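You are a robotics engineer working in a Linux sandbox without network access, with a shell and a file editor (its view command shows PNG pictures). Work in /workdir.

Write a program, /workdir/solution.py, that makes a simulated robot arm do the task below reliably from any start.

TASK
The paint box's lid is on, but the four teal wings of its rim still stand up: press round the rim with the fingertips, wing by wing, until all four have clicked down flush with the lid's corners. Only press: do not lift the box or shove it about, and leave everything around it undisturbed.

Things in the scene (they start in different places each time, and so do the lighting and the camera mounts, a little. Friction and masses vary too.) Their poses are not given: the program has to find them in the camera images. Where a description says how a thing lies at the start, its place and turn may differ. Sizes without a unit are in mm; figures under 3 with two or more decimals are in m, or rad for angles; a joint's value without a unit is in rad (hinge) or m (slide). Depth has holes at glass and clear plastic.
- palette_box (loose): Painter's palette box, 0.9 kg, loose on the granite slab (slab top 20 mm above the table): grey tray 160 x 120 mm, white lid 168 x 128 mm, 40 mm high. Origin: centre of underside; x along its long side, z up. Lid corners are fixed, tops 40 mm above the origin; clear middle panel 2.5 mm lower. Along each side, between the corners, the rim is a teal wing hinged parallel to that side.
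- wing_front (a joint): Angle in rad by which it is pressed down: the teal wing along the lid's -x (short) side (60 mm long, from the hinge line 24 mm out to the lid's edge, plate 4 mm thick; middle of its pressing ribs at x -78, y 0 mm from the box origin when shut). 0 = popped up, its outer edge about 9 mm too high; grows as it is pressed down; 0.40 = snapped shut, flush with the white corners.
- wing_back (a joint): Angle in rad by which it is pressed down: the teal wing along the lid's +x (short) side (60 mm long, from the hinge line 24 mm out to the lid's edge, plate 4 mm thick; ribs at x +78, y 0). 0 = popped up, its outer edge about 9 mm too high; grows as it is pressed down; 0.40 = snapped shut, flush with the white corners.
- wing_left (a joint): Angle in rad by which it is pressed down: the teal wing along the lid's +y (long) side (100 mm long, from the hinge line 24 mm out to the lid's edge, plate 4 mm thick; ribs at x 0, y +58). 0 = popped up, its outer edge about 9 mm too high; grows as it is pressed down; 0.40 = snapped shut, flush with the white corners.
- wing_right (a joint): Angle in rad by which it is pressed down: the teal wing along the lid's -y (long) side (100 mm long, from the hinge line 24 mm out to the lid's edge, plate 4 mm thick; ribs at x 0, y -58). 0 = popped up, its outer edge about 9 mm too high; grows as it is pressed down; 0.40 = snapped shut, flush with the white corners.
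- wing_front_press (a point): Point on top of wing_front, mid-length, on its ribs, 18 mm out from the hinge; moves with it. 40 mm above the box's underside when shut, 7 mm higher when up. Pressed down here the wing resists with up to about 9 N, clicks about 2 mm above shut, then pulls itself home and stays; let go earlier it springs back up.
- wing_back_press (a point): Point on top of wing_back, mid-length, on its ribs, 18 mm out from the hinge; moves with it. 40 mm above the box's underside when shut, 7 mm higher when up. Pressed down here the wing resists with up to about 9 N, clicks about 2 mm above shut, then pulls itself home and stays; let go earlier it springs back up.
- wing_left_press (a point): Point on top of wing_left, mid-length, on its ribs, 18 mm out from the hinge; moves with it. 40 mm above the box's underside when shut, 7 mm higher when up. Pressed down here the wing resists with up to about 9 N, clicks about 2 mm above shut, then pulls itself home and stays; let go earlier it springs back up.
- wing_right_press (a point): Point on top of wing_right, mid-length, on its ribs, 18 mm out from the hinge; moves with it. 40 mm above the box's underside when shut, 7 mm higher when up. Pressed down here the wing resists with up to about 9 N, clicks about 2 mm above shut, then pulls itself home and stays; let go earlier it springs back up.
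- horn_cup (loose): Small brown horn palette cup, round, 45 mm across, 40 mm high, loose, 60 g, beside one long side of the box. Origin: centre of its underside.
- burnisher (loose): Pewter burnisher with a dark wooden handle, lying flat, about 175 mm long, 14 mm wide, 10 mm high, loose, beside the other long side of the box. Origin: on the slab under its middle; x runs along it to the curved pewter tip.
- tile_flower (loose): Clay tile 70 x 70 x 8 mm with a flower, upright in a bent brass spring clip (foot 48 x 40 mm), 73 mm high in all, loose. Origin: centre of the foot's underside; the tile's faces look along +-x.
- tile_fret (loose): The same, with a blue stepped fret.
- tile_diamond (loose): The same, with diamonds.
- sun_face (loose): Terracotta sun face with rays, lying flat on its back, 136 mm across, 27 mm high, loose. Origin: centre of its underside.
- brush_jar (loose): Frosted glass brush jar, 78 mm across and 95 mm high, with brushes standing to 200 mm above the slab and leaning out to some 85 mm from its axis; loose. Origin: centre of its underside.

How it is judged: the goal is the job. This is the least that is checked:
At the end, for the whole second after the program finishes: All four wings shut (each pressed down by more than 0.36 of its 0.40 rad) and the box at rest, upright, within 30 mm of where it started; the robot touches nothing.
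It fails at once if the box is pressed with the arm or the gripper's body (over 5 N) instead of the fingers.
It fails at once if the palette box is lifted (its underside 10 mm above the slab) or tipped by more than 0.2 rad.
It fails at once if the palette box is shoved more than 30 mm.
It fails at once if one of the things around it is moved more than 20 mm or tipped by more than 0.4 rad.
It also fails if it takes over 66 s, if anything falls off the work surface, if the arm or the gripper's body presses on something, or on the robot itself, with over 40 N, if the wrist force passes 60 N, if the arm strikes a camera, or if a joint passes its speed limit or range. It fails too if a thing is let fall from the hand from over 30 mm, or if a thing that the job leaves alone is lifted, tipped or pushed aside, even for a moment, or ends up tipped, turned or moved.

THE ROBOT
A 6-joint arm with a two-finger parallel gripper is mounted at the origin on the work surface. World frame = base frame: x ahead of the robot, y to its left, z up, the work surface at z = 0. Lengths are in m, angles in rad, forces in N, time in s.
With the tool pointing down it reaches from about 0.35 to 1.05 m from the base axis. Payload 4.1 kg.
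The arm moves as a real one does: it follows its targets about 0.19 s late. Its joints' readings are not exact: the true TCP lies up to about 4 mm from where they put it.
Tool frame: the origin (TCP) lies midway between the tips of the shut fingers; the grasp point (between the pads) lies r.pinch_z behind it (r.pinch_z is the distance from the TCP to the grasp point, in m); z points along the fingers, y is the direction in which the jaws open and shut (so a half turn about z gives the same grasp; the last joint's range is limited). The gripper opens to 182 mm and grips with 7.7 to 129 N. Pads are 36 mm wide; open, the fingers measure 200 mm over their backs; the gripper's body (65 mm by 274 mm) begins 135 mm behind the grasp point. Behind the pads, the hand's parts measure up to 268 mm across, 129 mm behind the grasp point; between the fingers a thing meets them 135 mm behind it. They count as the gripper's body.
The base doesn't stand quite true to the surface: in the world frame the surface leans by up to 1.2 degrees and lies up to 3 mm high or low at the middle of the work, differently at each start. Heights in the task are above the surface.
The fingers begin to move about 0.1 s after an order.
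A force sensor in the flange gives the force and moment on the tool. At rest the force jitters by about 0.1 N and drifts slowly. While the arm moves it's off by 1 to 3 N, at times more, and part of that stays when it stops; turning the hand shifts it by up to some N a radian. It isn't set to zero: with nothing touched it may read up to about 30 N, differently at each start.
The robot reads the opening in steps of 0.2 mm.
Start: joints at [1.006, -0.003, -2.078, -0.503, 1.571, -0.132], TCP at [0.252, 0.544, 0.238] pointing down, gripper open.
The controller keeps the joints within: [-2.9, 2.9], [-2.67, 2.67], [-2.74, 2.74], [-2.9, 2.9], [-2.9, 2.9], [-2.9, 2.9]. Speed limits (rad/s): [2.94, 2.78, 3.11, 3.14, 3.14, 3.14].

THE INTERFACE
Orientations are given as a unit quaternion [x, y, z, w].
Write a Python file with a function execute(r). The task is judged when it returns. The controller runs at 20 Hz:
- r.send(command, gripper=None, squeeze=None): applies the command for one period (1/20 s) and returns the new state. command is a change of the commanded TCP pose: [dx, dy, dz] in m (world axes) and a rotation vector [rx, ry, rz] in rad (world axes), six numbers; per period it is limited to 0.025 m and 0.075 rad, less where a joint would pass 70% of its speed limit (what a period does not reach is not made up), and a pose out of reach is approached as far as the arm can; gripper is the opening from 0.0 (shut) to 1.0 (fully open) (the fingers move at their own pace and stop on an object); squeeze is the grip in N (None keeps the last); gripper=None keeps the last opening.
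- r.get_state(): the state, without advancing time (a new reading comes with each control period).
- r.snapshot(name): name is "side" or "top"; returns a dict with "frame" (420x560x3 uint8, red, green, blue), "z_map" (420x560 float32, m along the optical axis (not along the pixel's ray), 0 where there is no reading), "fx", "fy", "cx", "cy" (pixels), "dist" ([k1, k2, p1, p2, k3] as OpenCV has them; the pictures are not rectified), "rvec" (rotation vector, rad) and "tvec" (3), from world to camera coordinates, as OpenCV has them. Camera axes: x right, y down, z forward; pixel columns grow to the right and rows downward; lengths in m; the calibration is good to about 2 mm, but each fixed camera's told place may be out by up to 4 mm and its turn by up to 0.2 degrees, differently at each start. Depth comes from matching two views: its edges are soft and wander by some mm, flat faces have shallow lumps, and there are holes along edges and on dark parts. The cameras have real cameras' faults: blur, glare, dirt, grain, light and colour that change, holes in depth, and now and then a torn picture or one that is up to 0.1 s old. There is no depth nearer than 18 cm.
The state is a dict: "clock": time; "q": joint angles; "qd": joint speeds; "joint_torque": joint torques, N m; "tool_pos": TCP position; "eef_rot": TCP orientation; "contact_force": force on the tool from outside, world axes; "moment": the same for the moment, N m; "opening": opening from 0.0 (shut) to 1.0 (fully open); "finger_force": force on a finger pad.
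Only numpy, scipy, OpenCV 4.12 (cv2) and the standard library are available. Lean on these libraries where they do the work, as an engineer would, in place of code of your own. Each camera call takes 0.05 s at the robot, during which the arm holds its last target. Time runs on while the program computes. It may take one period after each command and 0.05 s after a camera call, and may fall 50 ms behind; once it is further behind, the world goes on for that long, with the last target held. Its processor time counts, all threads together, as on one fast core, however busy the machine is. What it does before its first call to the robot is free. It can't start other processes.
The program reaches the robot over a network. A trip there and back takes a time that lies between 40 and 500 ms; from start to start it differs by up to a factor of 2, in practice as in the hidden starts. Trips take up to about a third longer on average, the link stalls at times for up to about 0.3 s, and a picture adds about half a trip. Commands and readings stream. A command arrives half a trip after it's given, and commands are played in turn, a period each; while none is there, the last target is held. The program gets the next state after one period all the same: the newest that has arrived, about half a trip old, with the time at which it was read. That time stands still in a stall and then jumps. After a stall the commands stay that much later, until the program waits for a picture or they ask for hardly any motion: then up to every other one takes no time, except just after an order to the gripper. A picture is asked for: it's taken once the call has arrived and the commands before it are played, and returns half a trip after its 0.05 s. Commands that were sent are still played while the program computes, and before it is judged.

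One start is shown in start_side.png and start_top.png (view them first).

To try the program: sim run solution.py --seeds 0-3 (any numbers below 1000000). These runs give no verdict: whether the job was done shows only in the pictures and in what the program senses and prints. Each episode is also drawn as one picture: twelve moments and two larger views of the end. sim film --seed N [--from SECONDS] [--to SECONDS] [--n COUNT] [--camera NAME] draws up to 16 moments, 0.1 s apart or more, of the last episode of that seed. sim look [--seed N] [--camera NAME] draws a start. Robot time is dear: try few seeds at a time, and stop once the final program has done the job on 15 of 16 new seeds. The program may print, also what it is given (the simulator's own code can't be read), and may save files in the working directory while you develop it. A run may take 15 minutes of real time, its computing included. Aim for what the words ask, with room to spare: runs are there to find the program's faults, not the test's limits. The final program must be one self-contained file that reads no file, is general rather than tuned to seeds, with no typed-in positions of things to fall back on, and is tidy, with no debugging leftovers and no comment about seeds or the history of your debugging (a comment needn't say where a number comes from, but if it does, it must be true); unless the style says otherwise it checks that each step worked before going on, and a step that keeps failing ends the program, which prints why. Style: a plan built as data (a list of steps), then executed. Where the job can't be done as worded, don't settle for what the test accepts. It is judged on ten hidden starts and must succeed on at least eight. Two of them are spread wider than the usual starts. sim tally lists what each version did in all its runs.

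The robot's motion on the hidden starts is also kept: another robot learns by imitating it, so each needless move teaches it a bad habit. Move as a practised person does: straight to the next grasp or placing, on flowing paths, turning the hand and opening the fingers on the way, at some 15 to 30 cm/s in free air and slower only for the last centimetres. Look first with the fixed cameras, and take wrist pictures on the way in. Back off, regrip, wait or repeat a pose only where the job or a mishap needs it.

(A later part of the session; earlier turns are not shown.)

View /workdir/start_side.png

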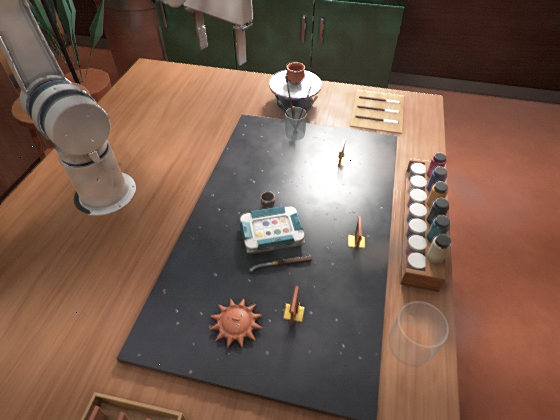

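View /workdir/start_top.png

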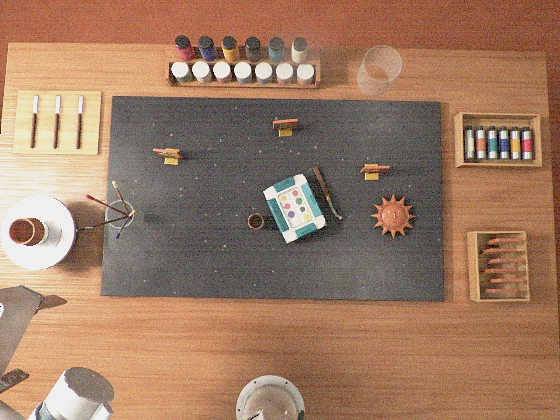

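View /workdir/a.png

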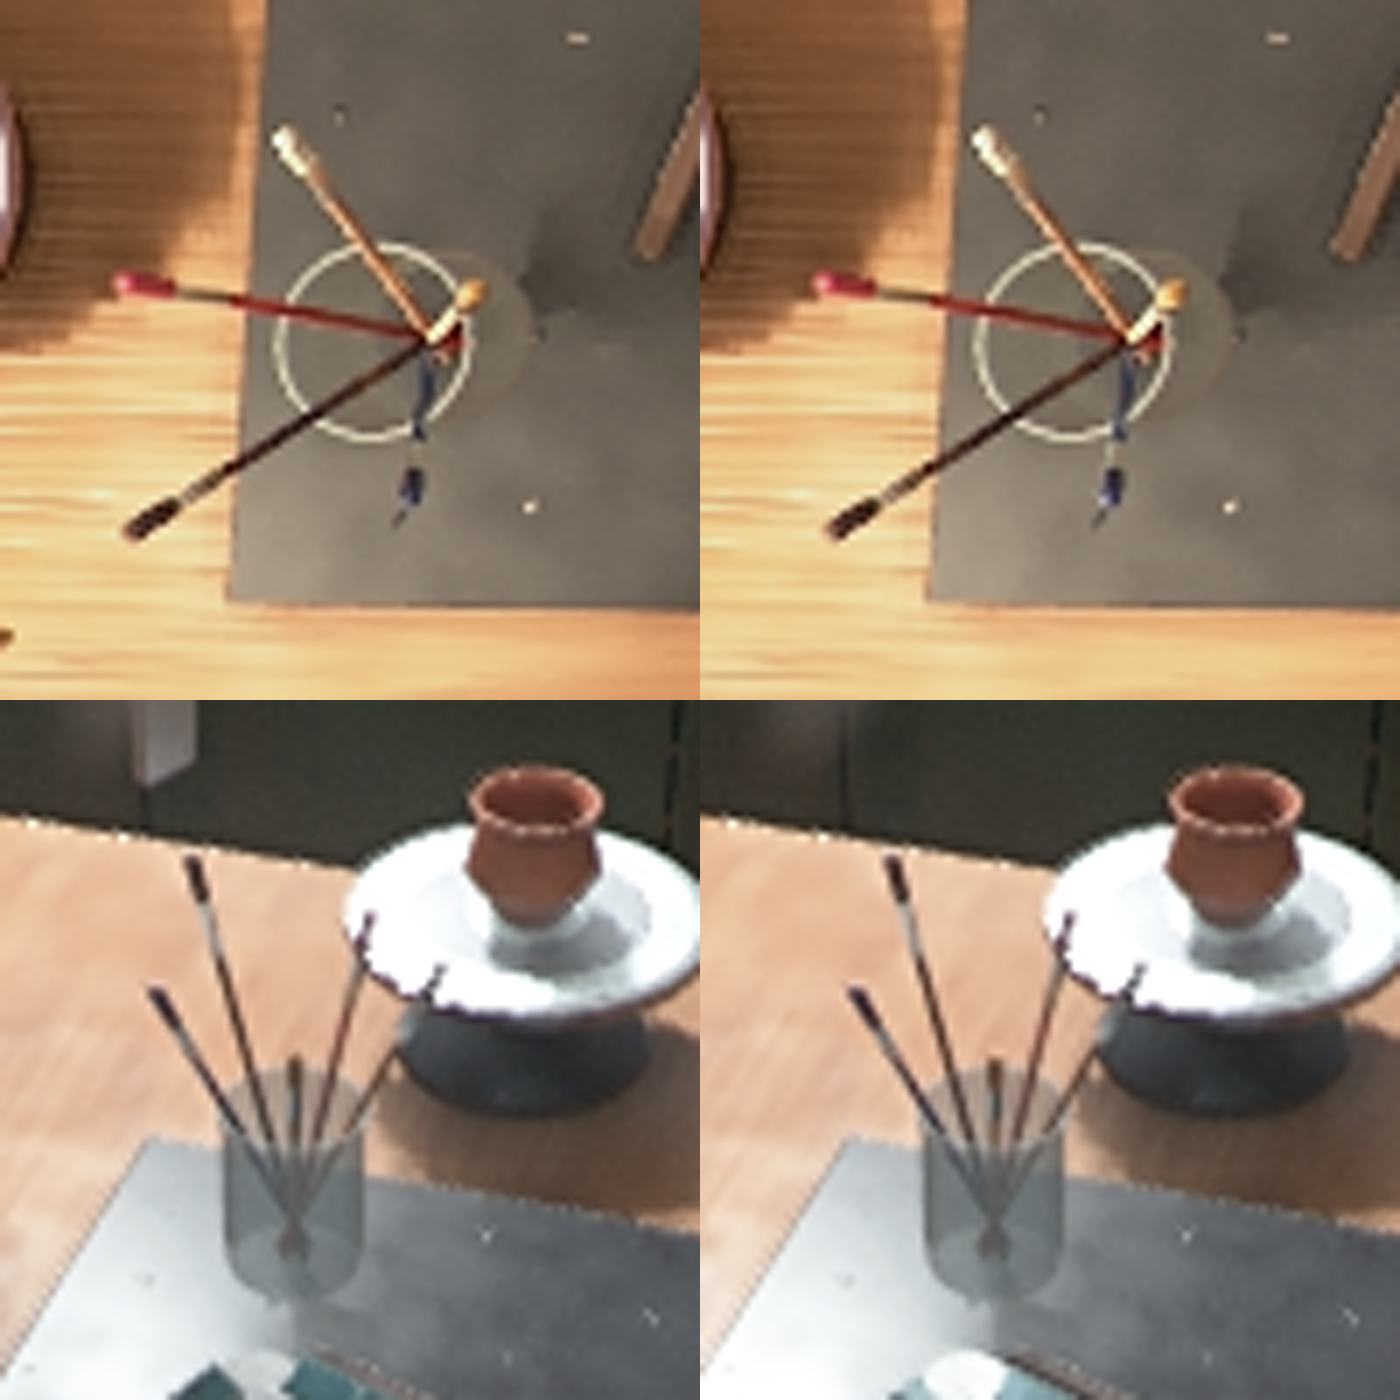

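```bash
cd /workdir; sim run solution.py --seeds 1000-1007
```

```text
seed 1000: ran (13.27 s, 0.19 s of it while the program computed)
  peaks (forces smoothed over 0.04 s; joint_speed as a share of its limit): {'wrist_N': 15.85, 'joint_speed': 0.2}
  printed:
    wing_back shut: gave 8.1 mm, stopped +3.7 mm from the expected level
    wing_left shut: gave 8.6 mm, stopped +0.3 mm from the expected level
    wing_front shut: gave 8.6 mm, stopped +0.1 mm from the expected level
    wing_right shut: gave 8.4 mm, stopped -0.2 mm from the expected level
    all four wings are shut
seed 1001: ran (14.92 s, 0.23 s of it while the program computed)
  peaks (forces smoothed over 0.04 s; joint_speed as a share of its limit): {'wrist_N': 28.97, 'joint_speed': 0.27}
  printed:
    wing_back shut: gave 8.6 mm, stopped +0.8 mm from the expected level
    wing_left shut: gave 8.3 mm, stopped +0.1 mm from the expected level
    wing_front shut: gave 8.6 mm, stopped +0.7 mm from the expected level
    wing_right shut: gave 8.4 mm, stopped -0.1 mm from the expected level
    all four wings are shut
seed 1002: ran (14.56 s, 0.28 s of it while the program computed)
  peaks (forces smoothed over 0.04 s; joint_speed as a share of its limit): {'wrist_N': 30.94, 'joint_speed': 0.2}
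  printed:
    wing_back shut: gave 8.8 mm, stopped -1.0 mm from the expected level
    wing_left shut: gave 8.0 mm, stopped +0.3 mm from the expected level
    wing_front shut: gave 8.8 mm, stopped +0.3 mm from the expected level
    wing_right shut: gave 7.0 mm, stopped -0.1 mm from the expected level
    all four wings are shut
seed 1003: ran (15.0 s, 0.39 s of it while the program computed)
  peaks (forces smoothed over 0.04 s; joint_speed as a share of its limit): {'wrist_N': 28.79, 'joint_speed': 0.26}
  printed:
    wing_back shut: gave 8.5 mm, stopped -0.0 mm from the expected level
    wing_left shut: gave 7.5 mm, stopped +0.1 mm from the expected level
    wing_front shut: gave 7.9 mm, stopped +0.5 mm from the expected level
    wing_right shut: gave 8.6 mm, stopped -0.2 mm from the expected level
    all four wings are shut
seed 1004: ran (13.77 s, 0.22 s of it while the program computed)
  peaks (forces smoothed over 0.04 s; joint_speed as a share of its limit): {'wrist_N': 16.69, 'joint_speed': 0.2}
  printed:
    wing_back shut: gave 8.3 mm, stopped -0.8 mm from the expected level
    wing_left shut: gave 8.5 mm, stopped +0.1 mm from the expected level
    wing_front shut: gave 8.5 mm, stopped +0.3 mm from the expected level
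    wing_right shut: gave 7.5 mm, stopped -0.1 mm from the expected level
    all four wings are shut
seed 1005: ran (13.1 s, 0.18 s of it while the program computed)
  peaks (forces smoothed over 0.04 s; joint_speed as a share of its limit): {'wrist_N': 17.76, 'joint_speed': 0.21}
  printed:
    wing_left shut: gave 8.5 mm, stopped +0.4 mm from the expected level
    wing_front shut: gave 8.3 mm, stopped -0.1 mm from the expected level
    wing_right shut: gave 8.2 mm, stopped +0.5 mm from the expected level
    wing_back shut: gave 8.5 mm, stopped +0.3 mm from the expected level
    all four wings are shut
seed 1006: ran (13.81 s, 0.2 s of it while the program computed)
  peaks (forces smoothed over 0.04 s; joint_speed as a share of its limit): {'wrist_N': 25.89, 'joint_speed': 0.26}
  printed:
    wing_left shut: gave 8.8 mm, stopped +2.4 mm from the expected level
    wing_front shut: gave 7.4 mm, stopped -0.1 mm from the expected level
    wing_right shut: gave 8.3 mm, stopped +0.5 mm from the expected level
    wing_back shut: gave 8.6 mm, stopped +0.2 mm from the expected level
    all four wings are shut
seed 1007: ran (13.4 s, 0.22 s of it while the program computed)
  peaks (forces smoothed over 0.04 s; joint_speed as a share of its limit): {'wrist_N': 21.19, 'joint_speed': 0.18}
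  printed:
    wing_front shut: gave 8.4 mm, stopped +5.4 mm from the expected level
    wing_right shut: gave 8.8 mm, stopped +0.2 mm from the expected level
    wing_back shut: gave 8.7 mm, stopped +0.3 mm from the expected level
    wing_left shut: gave 8.3 mm, stopped -0.0 mm from the expected level
    all four wings are shut
seed 1000 drawn, picture: /workdir/pics/film_30_1000.png
seed 1001 drawn, picture: /workdir/pics/film_30_1001.png
seed 1002 drawn, picture: /workdir/pics/film_30_1002.png
seed 1003 drawn, picture: /workdir/pics/film_30_1003.png
seed 1004 drawn, picture: /workdir/pics/film_30_1004.png
seed 1005 drawn, picture: /workdir/pics/film_30_1005.png
seed 1006 drawn, picture: /workdir/pics/film_30_1006.png
seed 1007 drawn, picture: /workdir/pics/film_30_1007.png
8 run
```

```bash
cd /workdir; sim run solution.py --seeds 1008-1015 | grep -v drawn; python3 - <<'E'
import cv2,numpy as np,glob
ims=[]
for i in range(1000,1016):
    im=cv2.imread(glob.glob(f'pics/film_*_{i}.png')[-1])
    a=cv2.resize(im[0:225,0:300],(600,450),interpolation=cv2.INTER_CUBIC)[90:450,110:450];b=im[675+90:675+450,600+110:600+450]
    t=np.hstack([a,b]);cv2.putText(t,str(i),(5,20),0,.7,(0,255,255),2);ims.append(t)
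for k in(0,1):cv2.imwrite(f'e{k}.png',cv2.resize(np.vstack([np.hstack(ims[i:i+2]) for i in range(8*k,8*k+8,2)]),None,fx=1.3,fy=1.3,interpolation=cv2.INTER_CUBIC))
E
sim tally
```

View /workdir/e0.png

View /workdir/e1.png

```text
seed 1008: ran (13.28 s, 0.18 s of it while the program computed)
  peaks (forces smoothed over 0.04 s; joint_speed as a share of its limit): {'wrist_N': 17.5, 'joint_speed': 0.27}
  printed:
    wing_front shut: gave 8.0 mm, stopped +2.9 mm from the expected level
    wing_right shut: gave 7.9 mm, stopped +0.2 mm from the expected level
    wing_back shut: gave 8.2 mm, stopped +0.0 mm from the expected level
    wing_left shut: gave 7.9 mm, stopped -0.0 mm from the expected level
    all four wings are shut
seed 1009: ran (14.93 s, 0.23 s of it while the program computed)
  peaks (forces smoothed over 0.04 s; joint_speed as a share of its limit): {'wrist_N': 31.45, 'joint_speed': 0.2}
  printed:
    wing_right shut: gave 8.6 mm, stopped -0.5 mm from the expected level
    wing_back shut: gave 8.8 mm, stopped -0.1 mm from the expected level
    wing_left shut: gave 8.3 mm, stopped +0.5 mm from the expected level
    wing_front shut: gave 8.8 mm, stopped +0.3 mm from the expected level
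    all four wings are shut
seed 1010: ran (12.93 s, 0.23 s of it while the program computed)
  peaks (forces smoothed over 0.04 s; joint_speed as a share of its limit): {'wrist_N': 14.28, 'joint_speed': 0.2}
  printed:
    wing_left shut: gave 8.6 mm, stopped +3.2 mm from the expected level
    wing_front shut: gave 8.6 mm, stopped -0.1 mm from the expected level
    wing_right shut: gave 8.4 mm, stopped +0.4 mm from the expected level
    wing_back shut: gave 8.8 mm, stopped +0.2 mm from the expected level
    all four wings are shut
seed 1011: ran (13.43 s, 0.28 s of it while the program computed)
  peaks (forces smoothed over 0.04 s; joint_speed as a share of its limit): {'wrist_N': 13.85, 'joint_speed': 0.24}
  printed:
    wing_front shut: gave 8.5 mm, stopped -0.4 mm from the expected level
    wing_right shut: gave 7.0 mm, stopped +0.1 mm from the expected level
    wing_back shut: gave 8.9 mm, stopped +0.1 mm from the expected level
    wing_left shut: gave 8.9 mm, stopped -0.1 mm from the expected level
    all four wings are shut
seed 1012: ran (12.95 s, 0.15 s of it while the program computed)
  peaks (forces smoothed over 0.04 s; joint_speed as a share of its limit): {'wrist_N': 20.07, 'joint_speed': 0.2}
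  printed:
    wing_back shut: gave 8.0 mm, stopped +1.0 mm from the expected level
    wing_left shut: gave 8.4 mm, stopped +0.2 mm from the expected level
    wing_front shut: gave 8.6 mm, stopped +0.2 mm from the expected level
    wing_right shut: gave 8.7 mm, stopped -0.1 mm from the expected level
    all four wings are shut
seed 1013: ran (14.36 s, 0.24 s of it while the program computed)
  peaks (forces smoothed over 0.04 s; joint_speed as a share of its limit): {'wrist_N': 17.75, 'joint_speed': 0.28}
  printed:
    wing_left shut: gave 7.3 mm, stopped +4.9 mm from the expected level
    wing_front shut: gave 8.6 mm, stopped -0.1 mm from the expected level
    wing_right shut: gave 8.0 mm, stopped +0.7 mm from the expected level
    wing_back shut: gave 8.5 mm, stopped +0.2 mm from the expected level
    all four wings are shut
seed 1014: ran (13.26 s, 0.23 s of it while the program computed)
  peaks (forces smoothed over 0.04 s; joint_speed as a share of its limit): {'wrist_N': 14.31, 'joint_speed': 0.22}
  printed:
    wing_left shut: gave 8.3 mm, stopped +4.4 mm from the expected level
    wing_front shut: gave 8.7 mm, stopped +0.2 mm from the expected level
    wing_right shut: gave 8.4 mm, stopped +0.3 mm from the expected level
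    wing_back shut: gave 8.4 mm, stopped +0.1 mm from the expected level
    all four wings are shut
seed 1015: ran (14.63 s, 0.37 s of it while the program computed)
  peaks (forces smoothed over 0.04 s; joint_speed as a share of its limit): {'wrist_N': 27.39, 'joint_speed': 0.18}
  printed:
    wing_left shut: gave 8.0 mm, stopped +3.9 mm from the expected level
    wing_front shut: gave 8.6 mm, stopped +0.4 mm from the expected level
    wing_right shut: gave 7.8 mm, stopped +0.5 mm from the expected level
    wing_back shut: gave 9.0 mm, stopped -0.5 mm from the expected level
    all four wings are shut
8 run
version 1, grab.py: 6 runs, on seeds 0-5; peak wrist force 0 N, highest fall 0 mm, largest shift of a thing to be left alone 0 mm
version 2, exp.py: 1 runs, on seeds 0; peak wrist force 31 N, highest fall 0 mm, largest shift of a thing to be left alone 3 mm
version 3, exp2.py: 1 runs, on seeds 0; peak wrist force 15 N, highest fall 0 mm, largest shift of a thing to be left alone 27 mm
version 4, dev.py: 4 runs, on seeds 6-9; peak wrist force 31 N, highest fall 0 mm, largest shift of a thing to be left alone 7 mm
version 5, dev.py: 4 runs, on seeds 7-10; peak wrist force 28 N, highest fall 0 mm, largest shift of a thing to be left alone 4 mm
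version 6, inj1.py: 1 runs, on seeds 8; peak wrist force 29 N, highest fall 0 mm, largest shift of a thing to be left alone 4 mm
version 7, inj2.py: 1 runs, on seeds 9; peak wrist force 23 N, highest fall 0 mm, largest shift of a thing to be left alone 25 mm
version 8, inj2.py: 1 runs, on seeds 9; peak wrist force 24 N, highest fall 0 mm, largest shift of a thing to be left alone 4 mm
version 9, dev.py: 3 runs, on seeds 34,43,61; peak wrist force 28 N, highest fall 0 mm, largest shift of a thing to be left alone 3 mm
version 10, solution.py as it stands: 16 runs, on seeds 1000-1015; peak wrist force 31 N, highest fall 0 mm, largest shift of a thing to be left alone 5 mm
```

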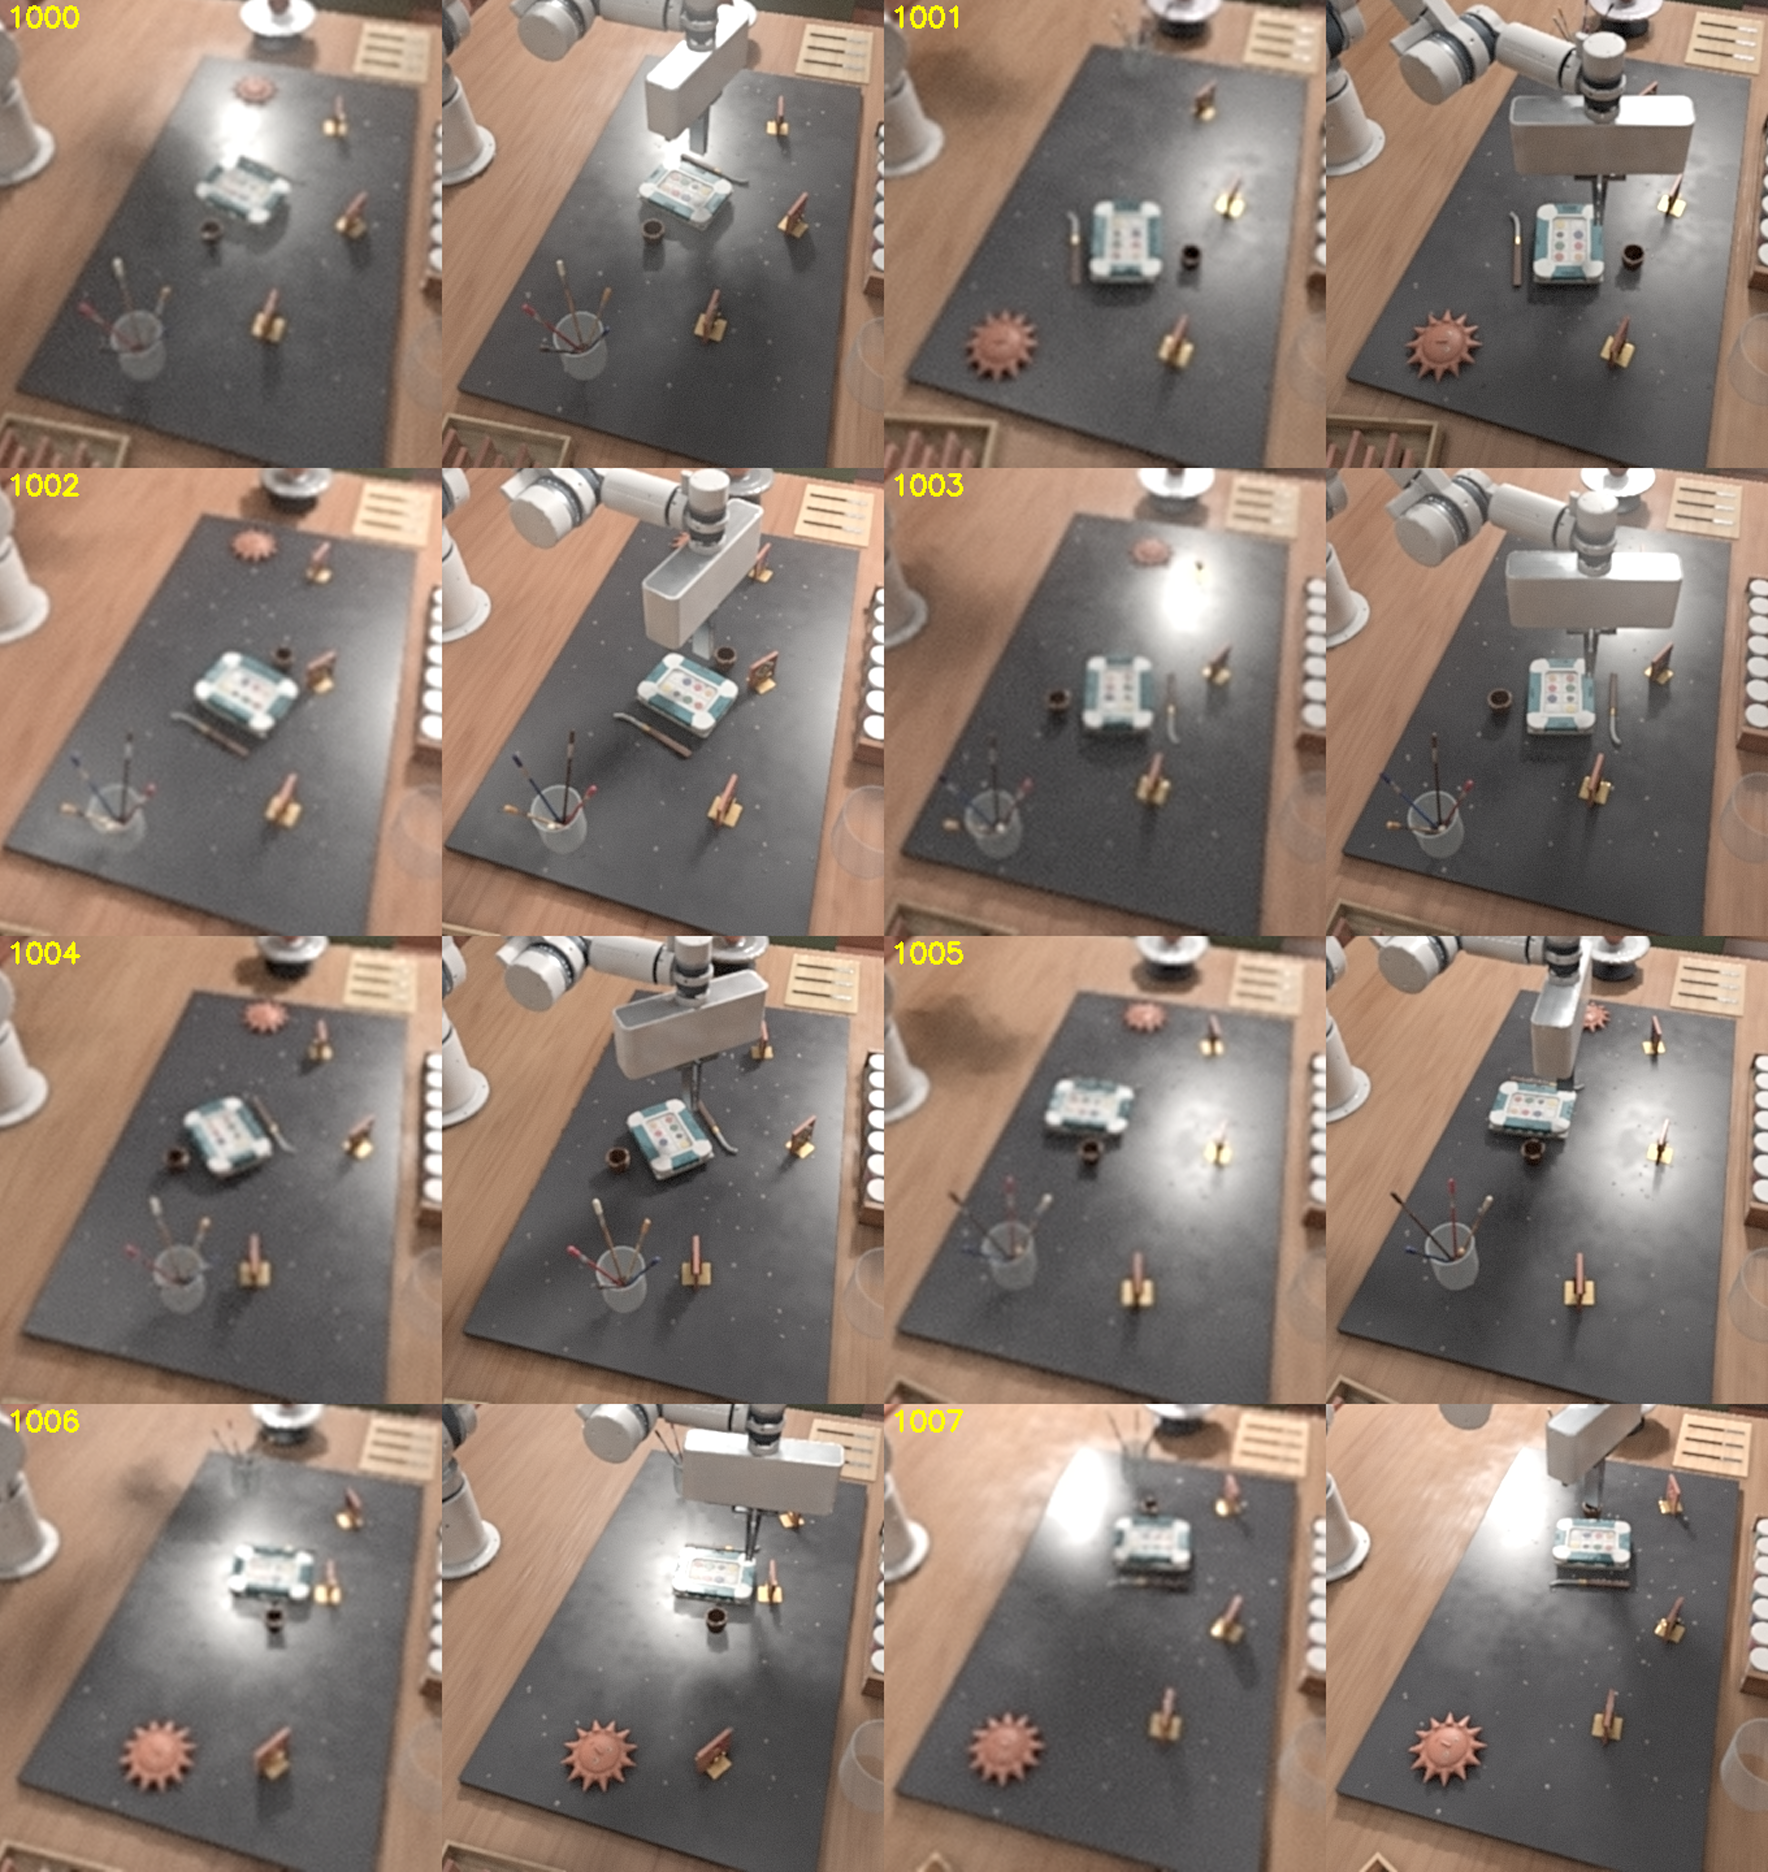

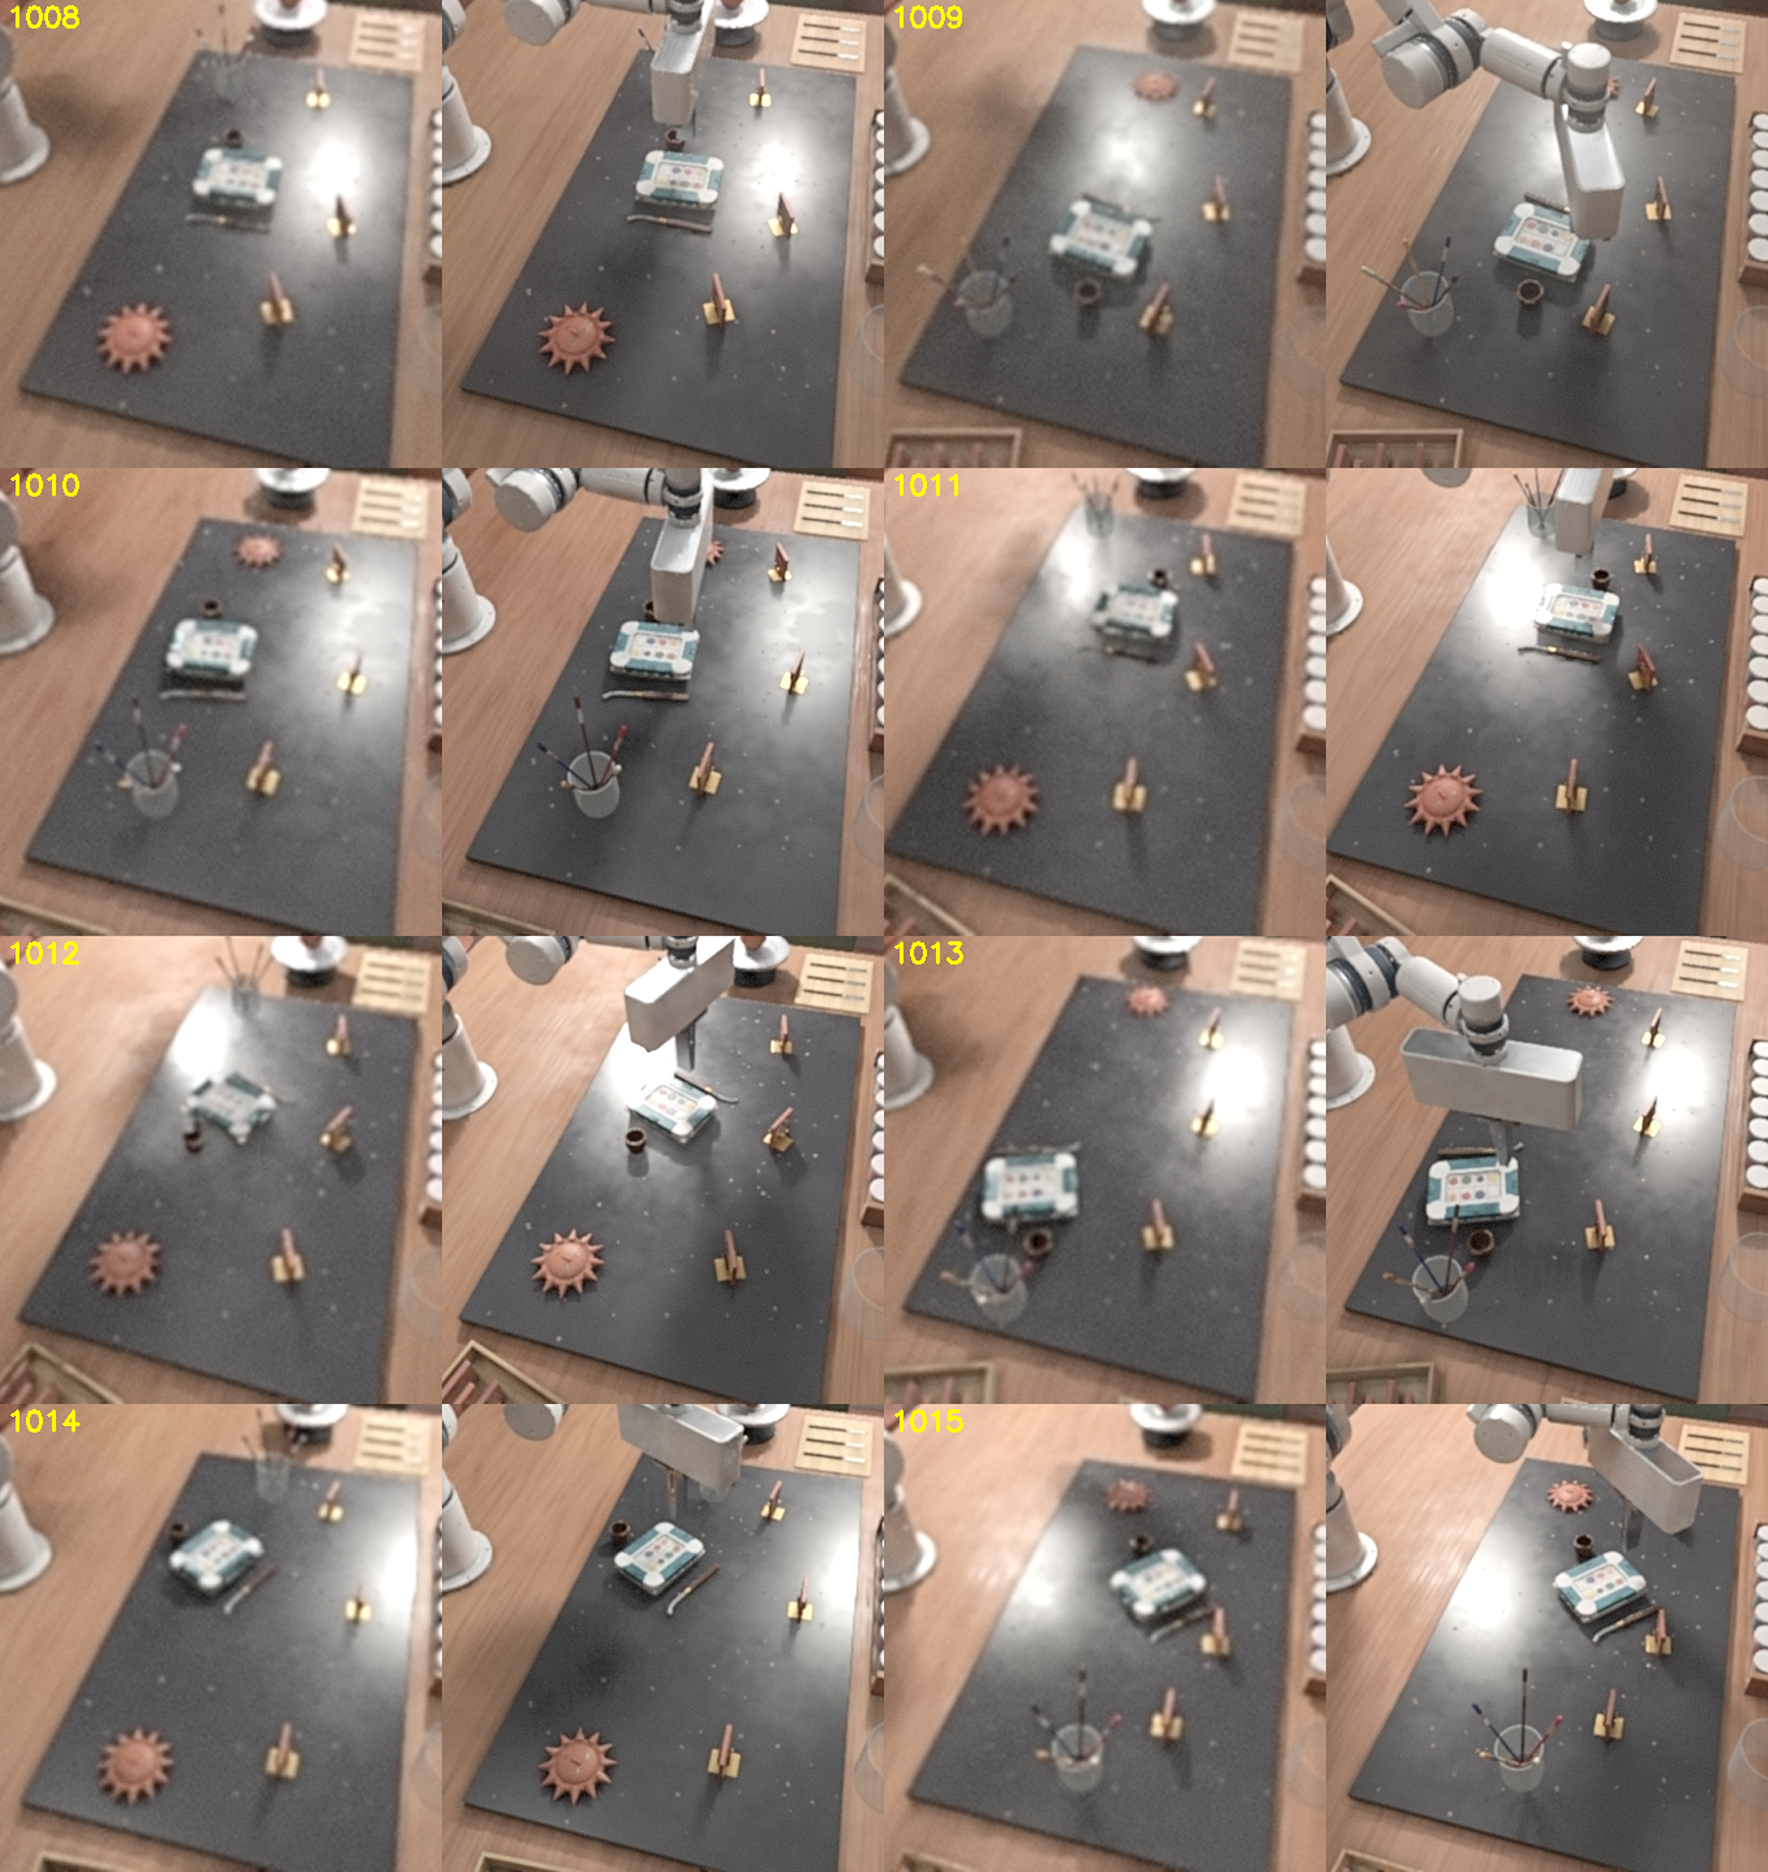

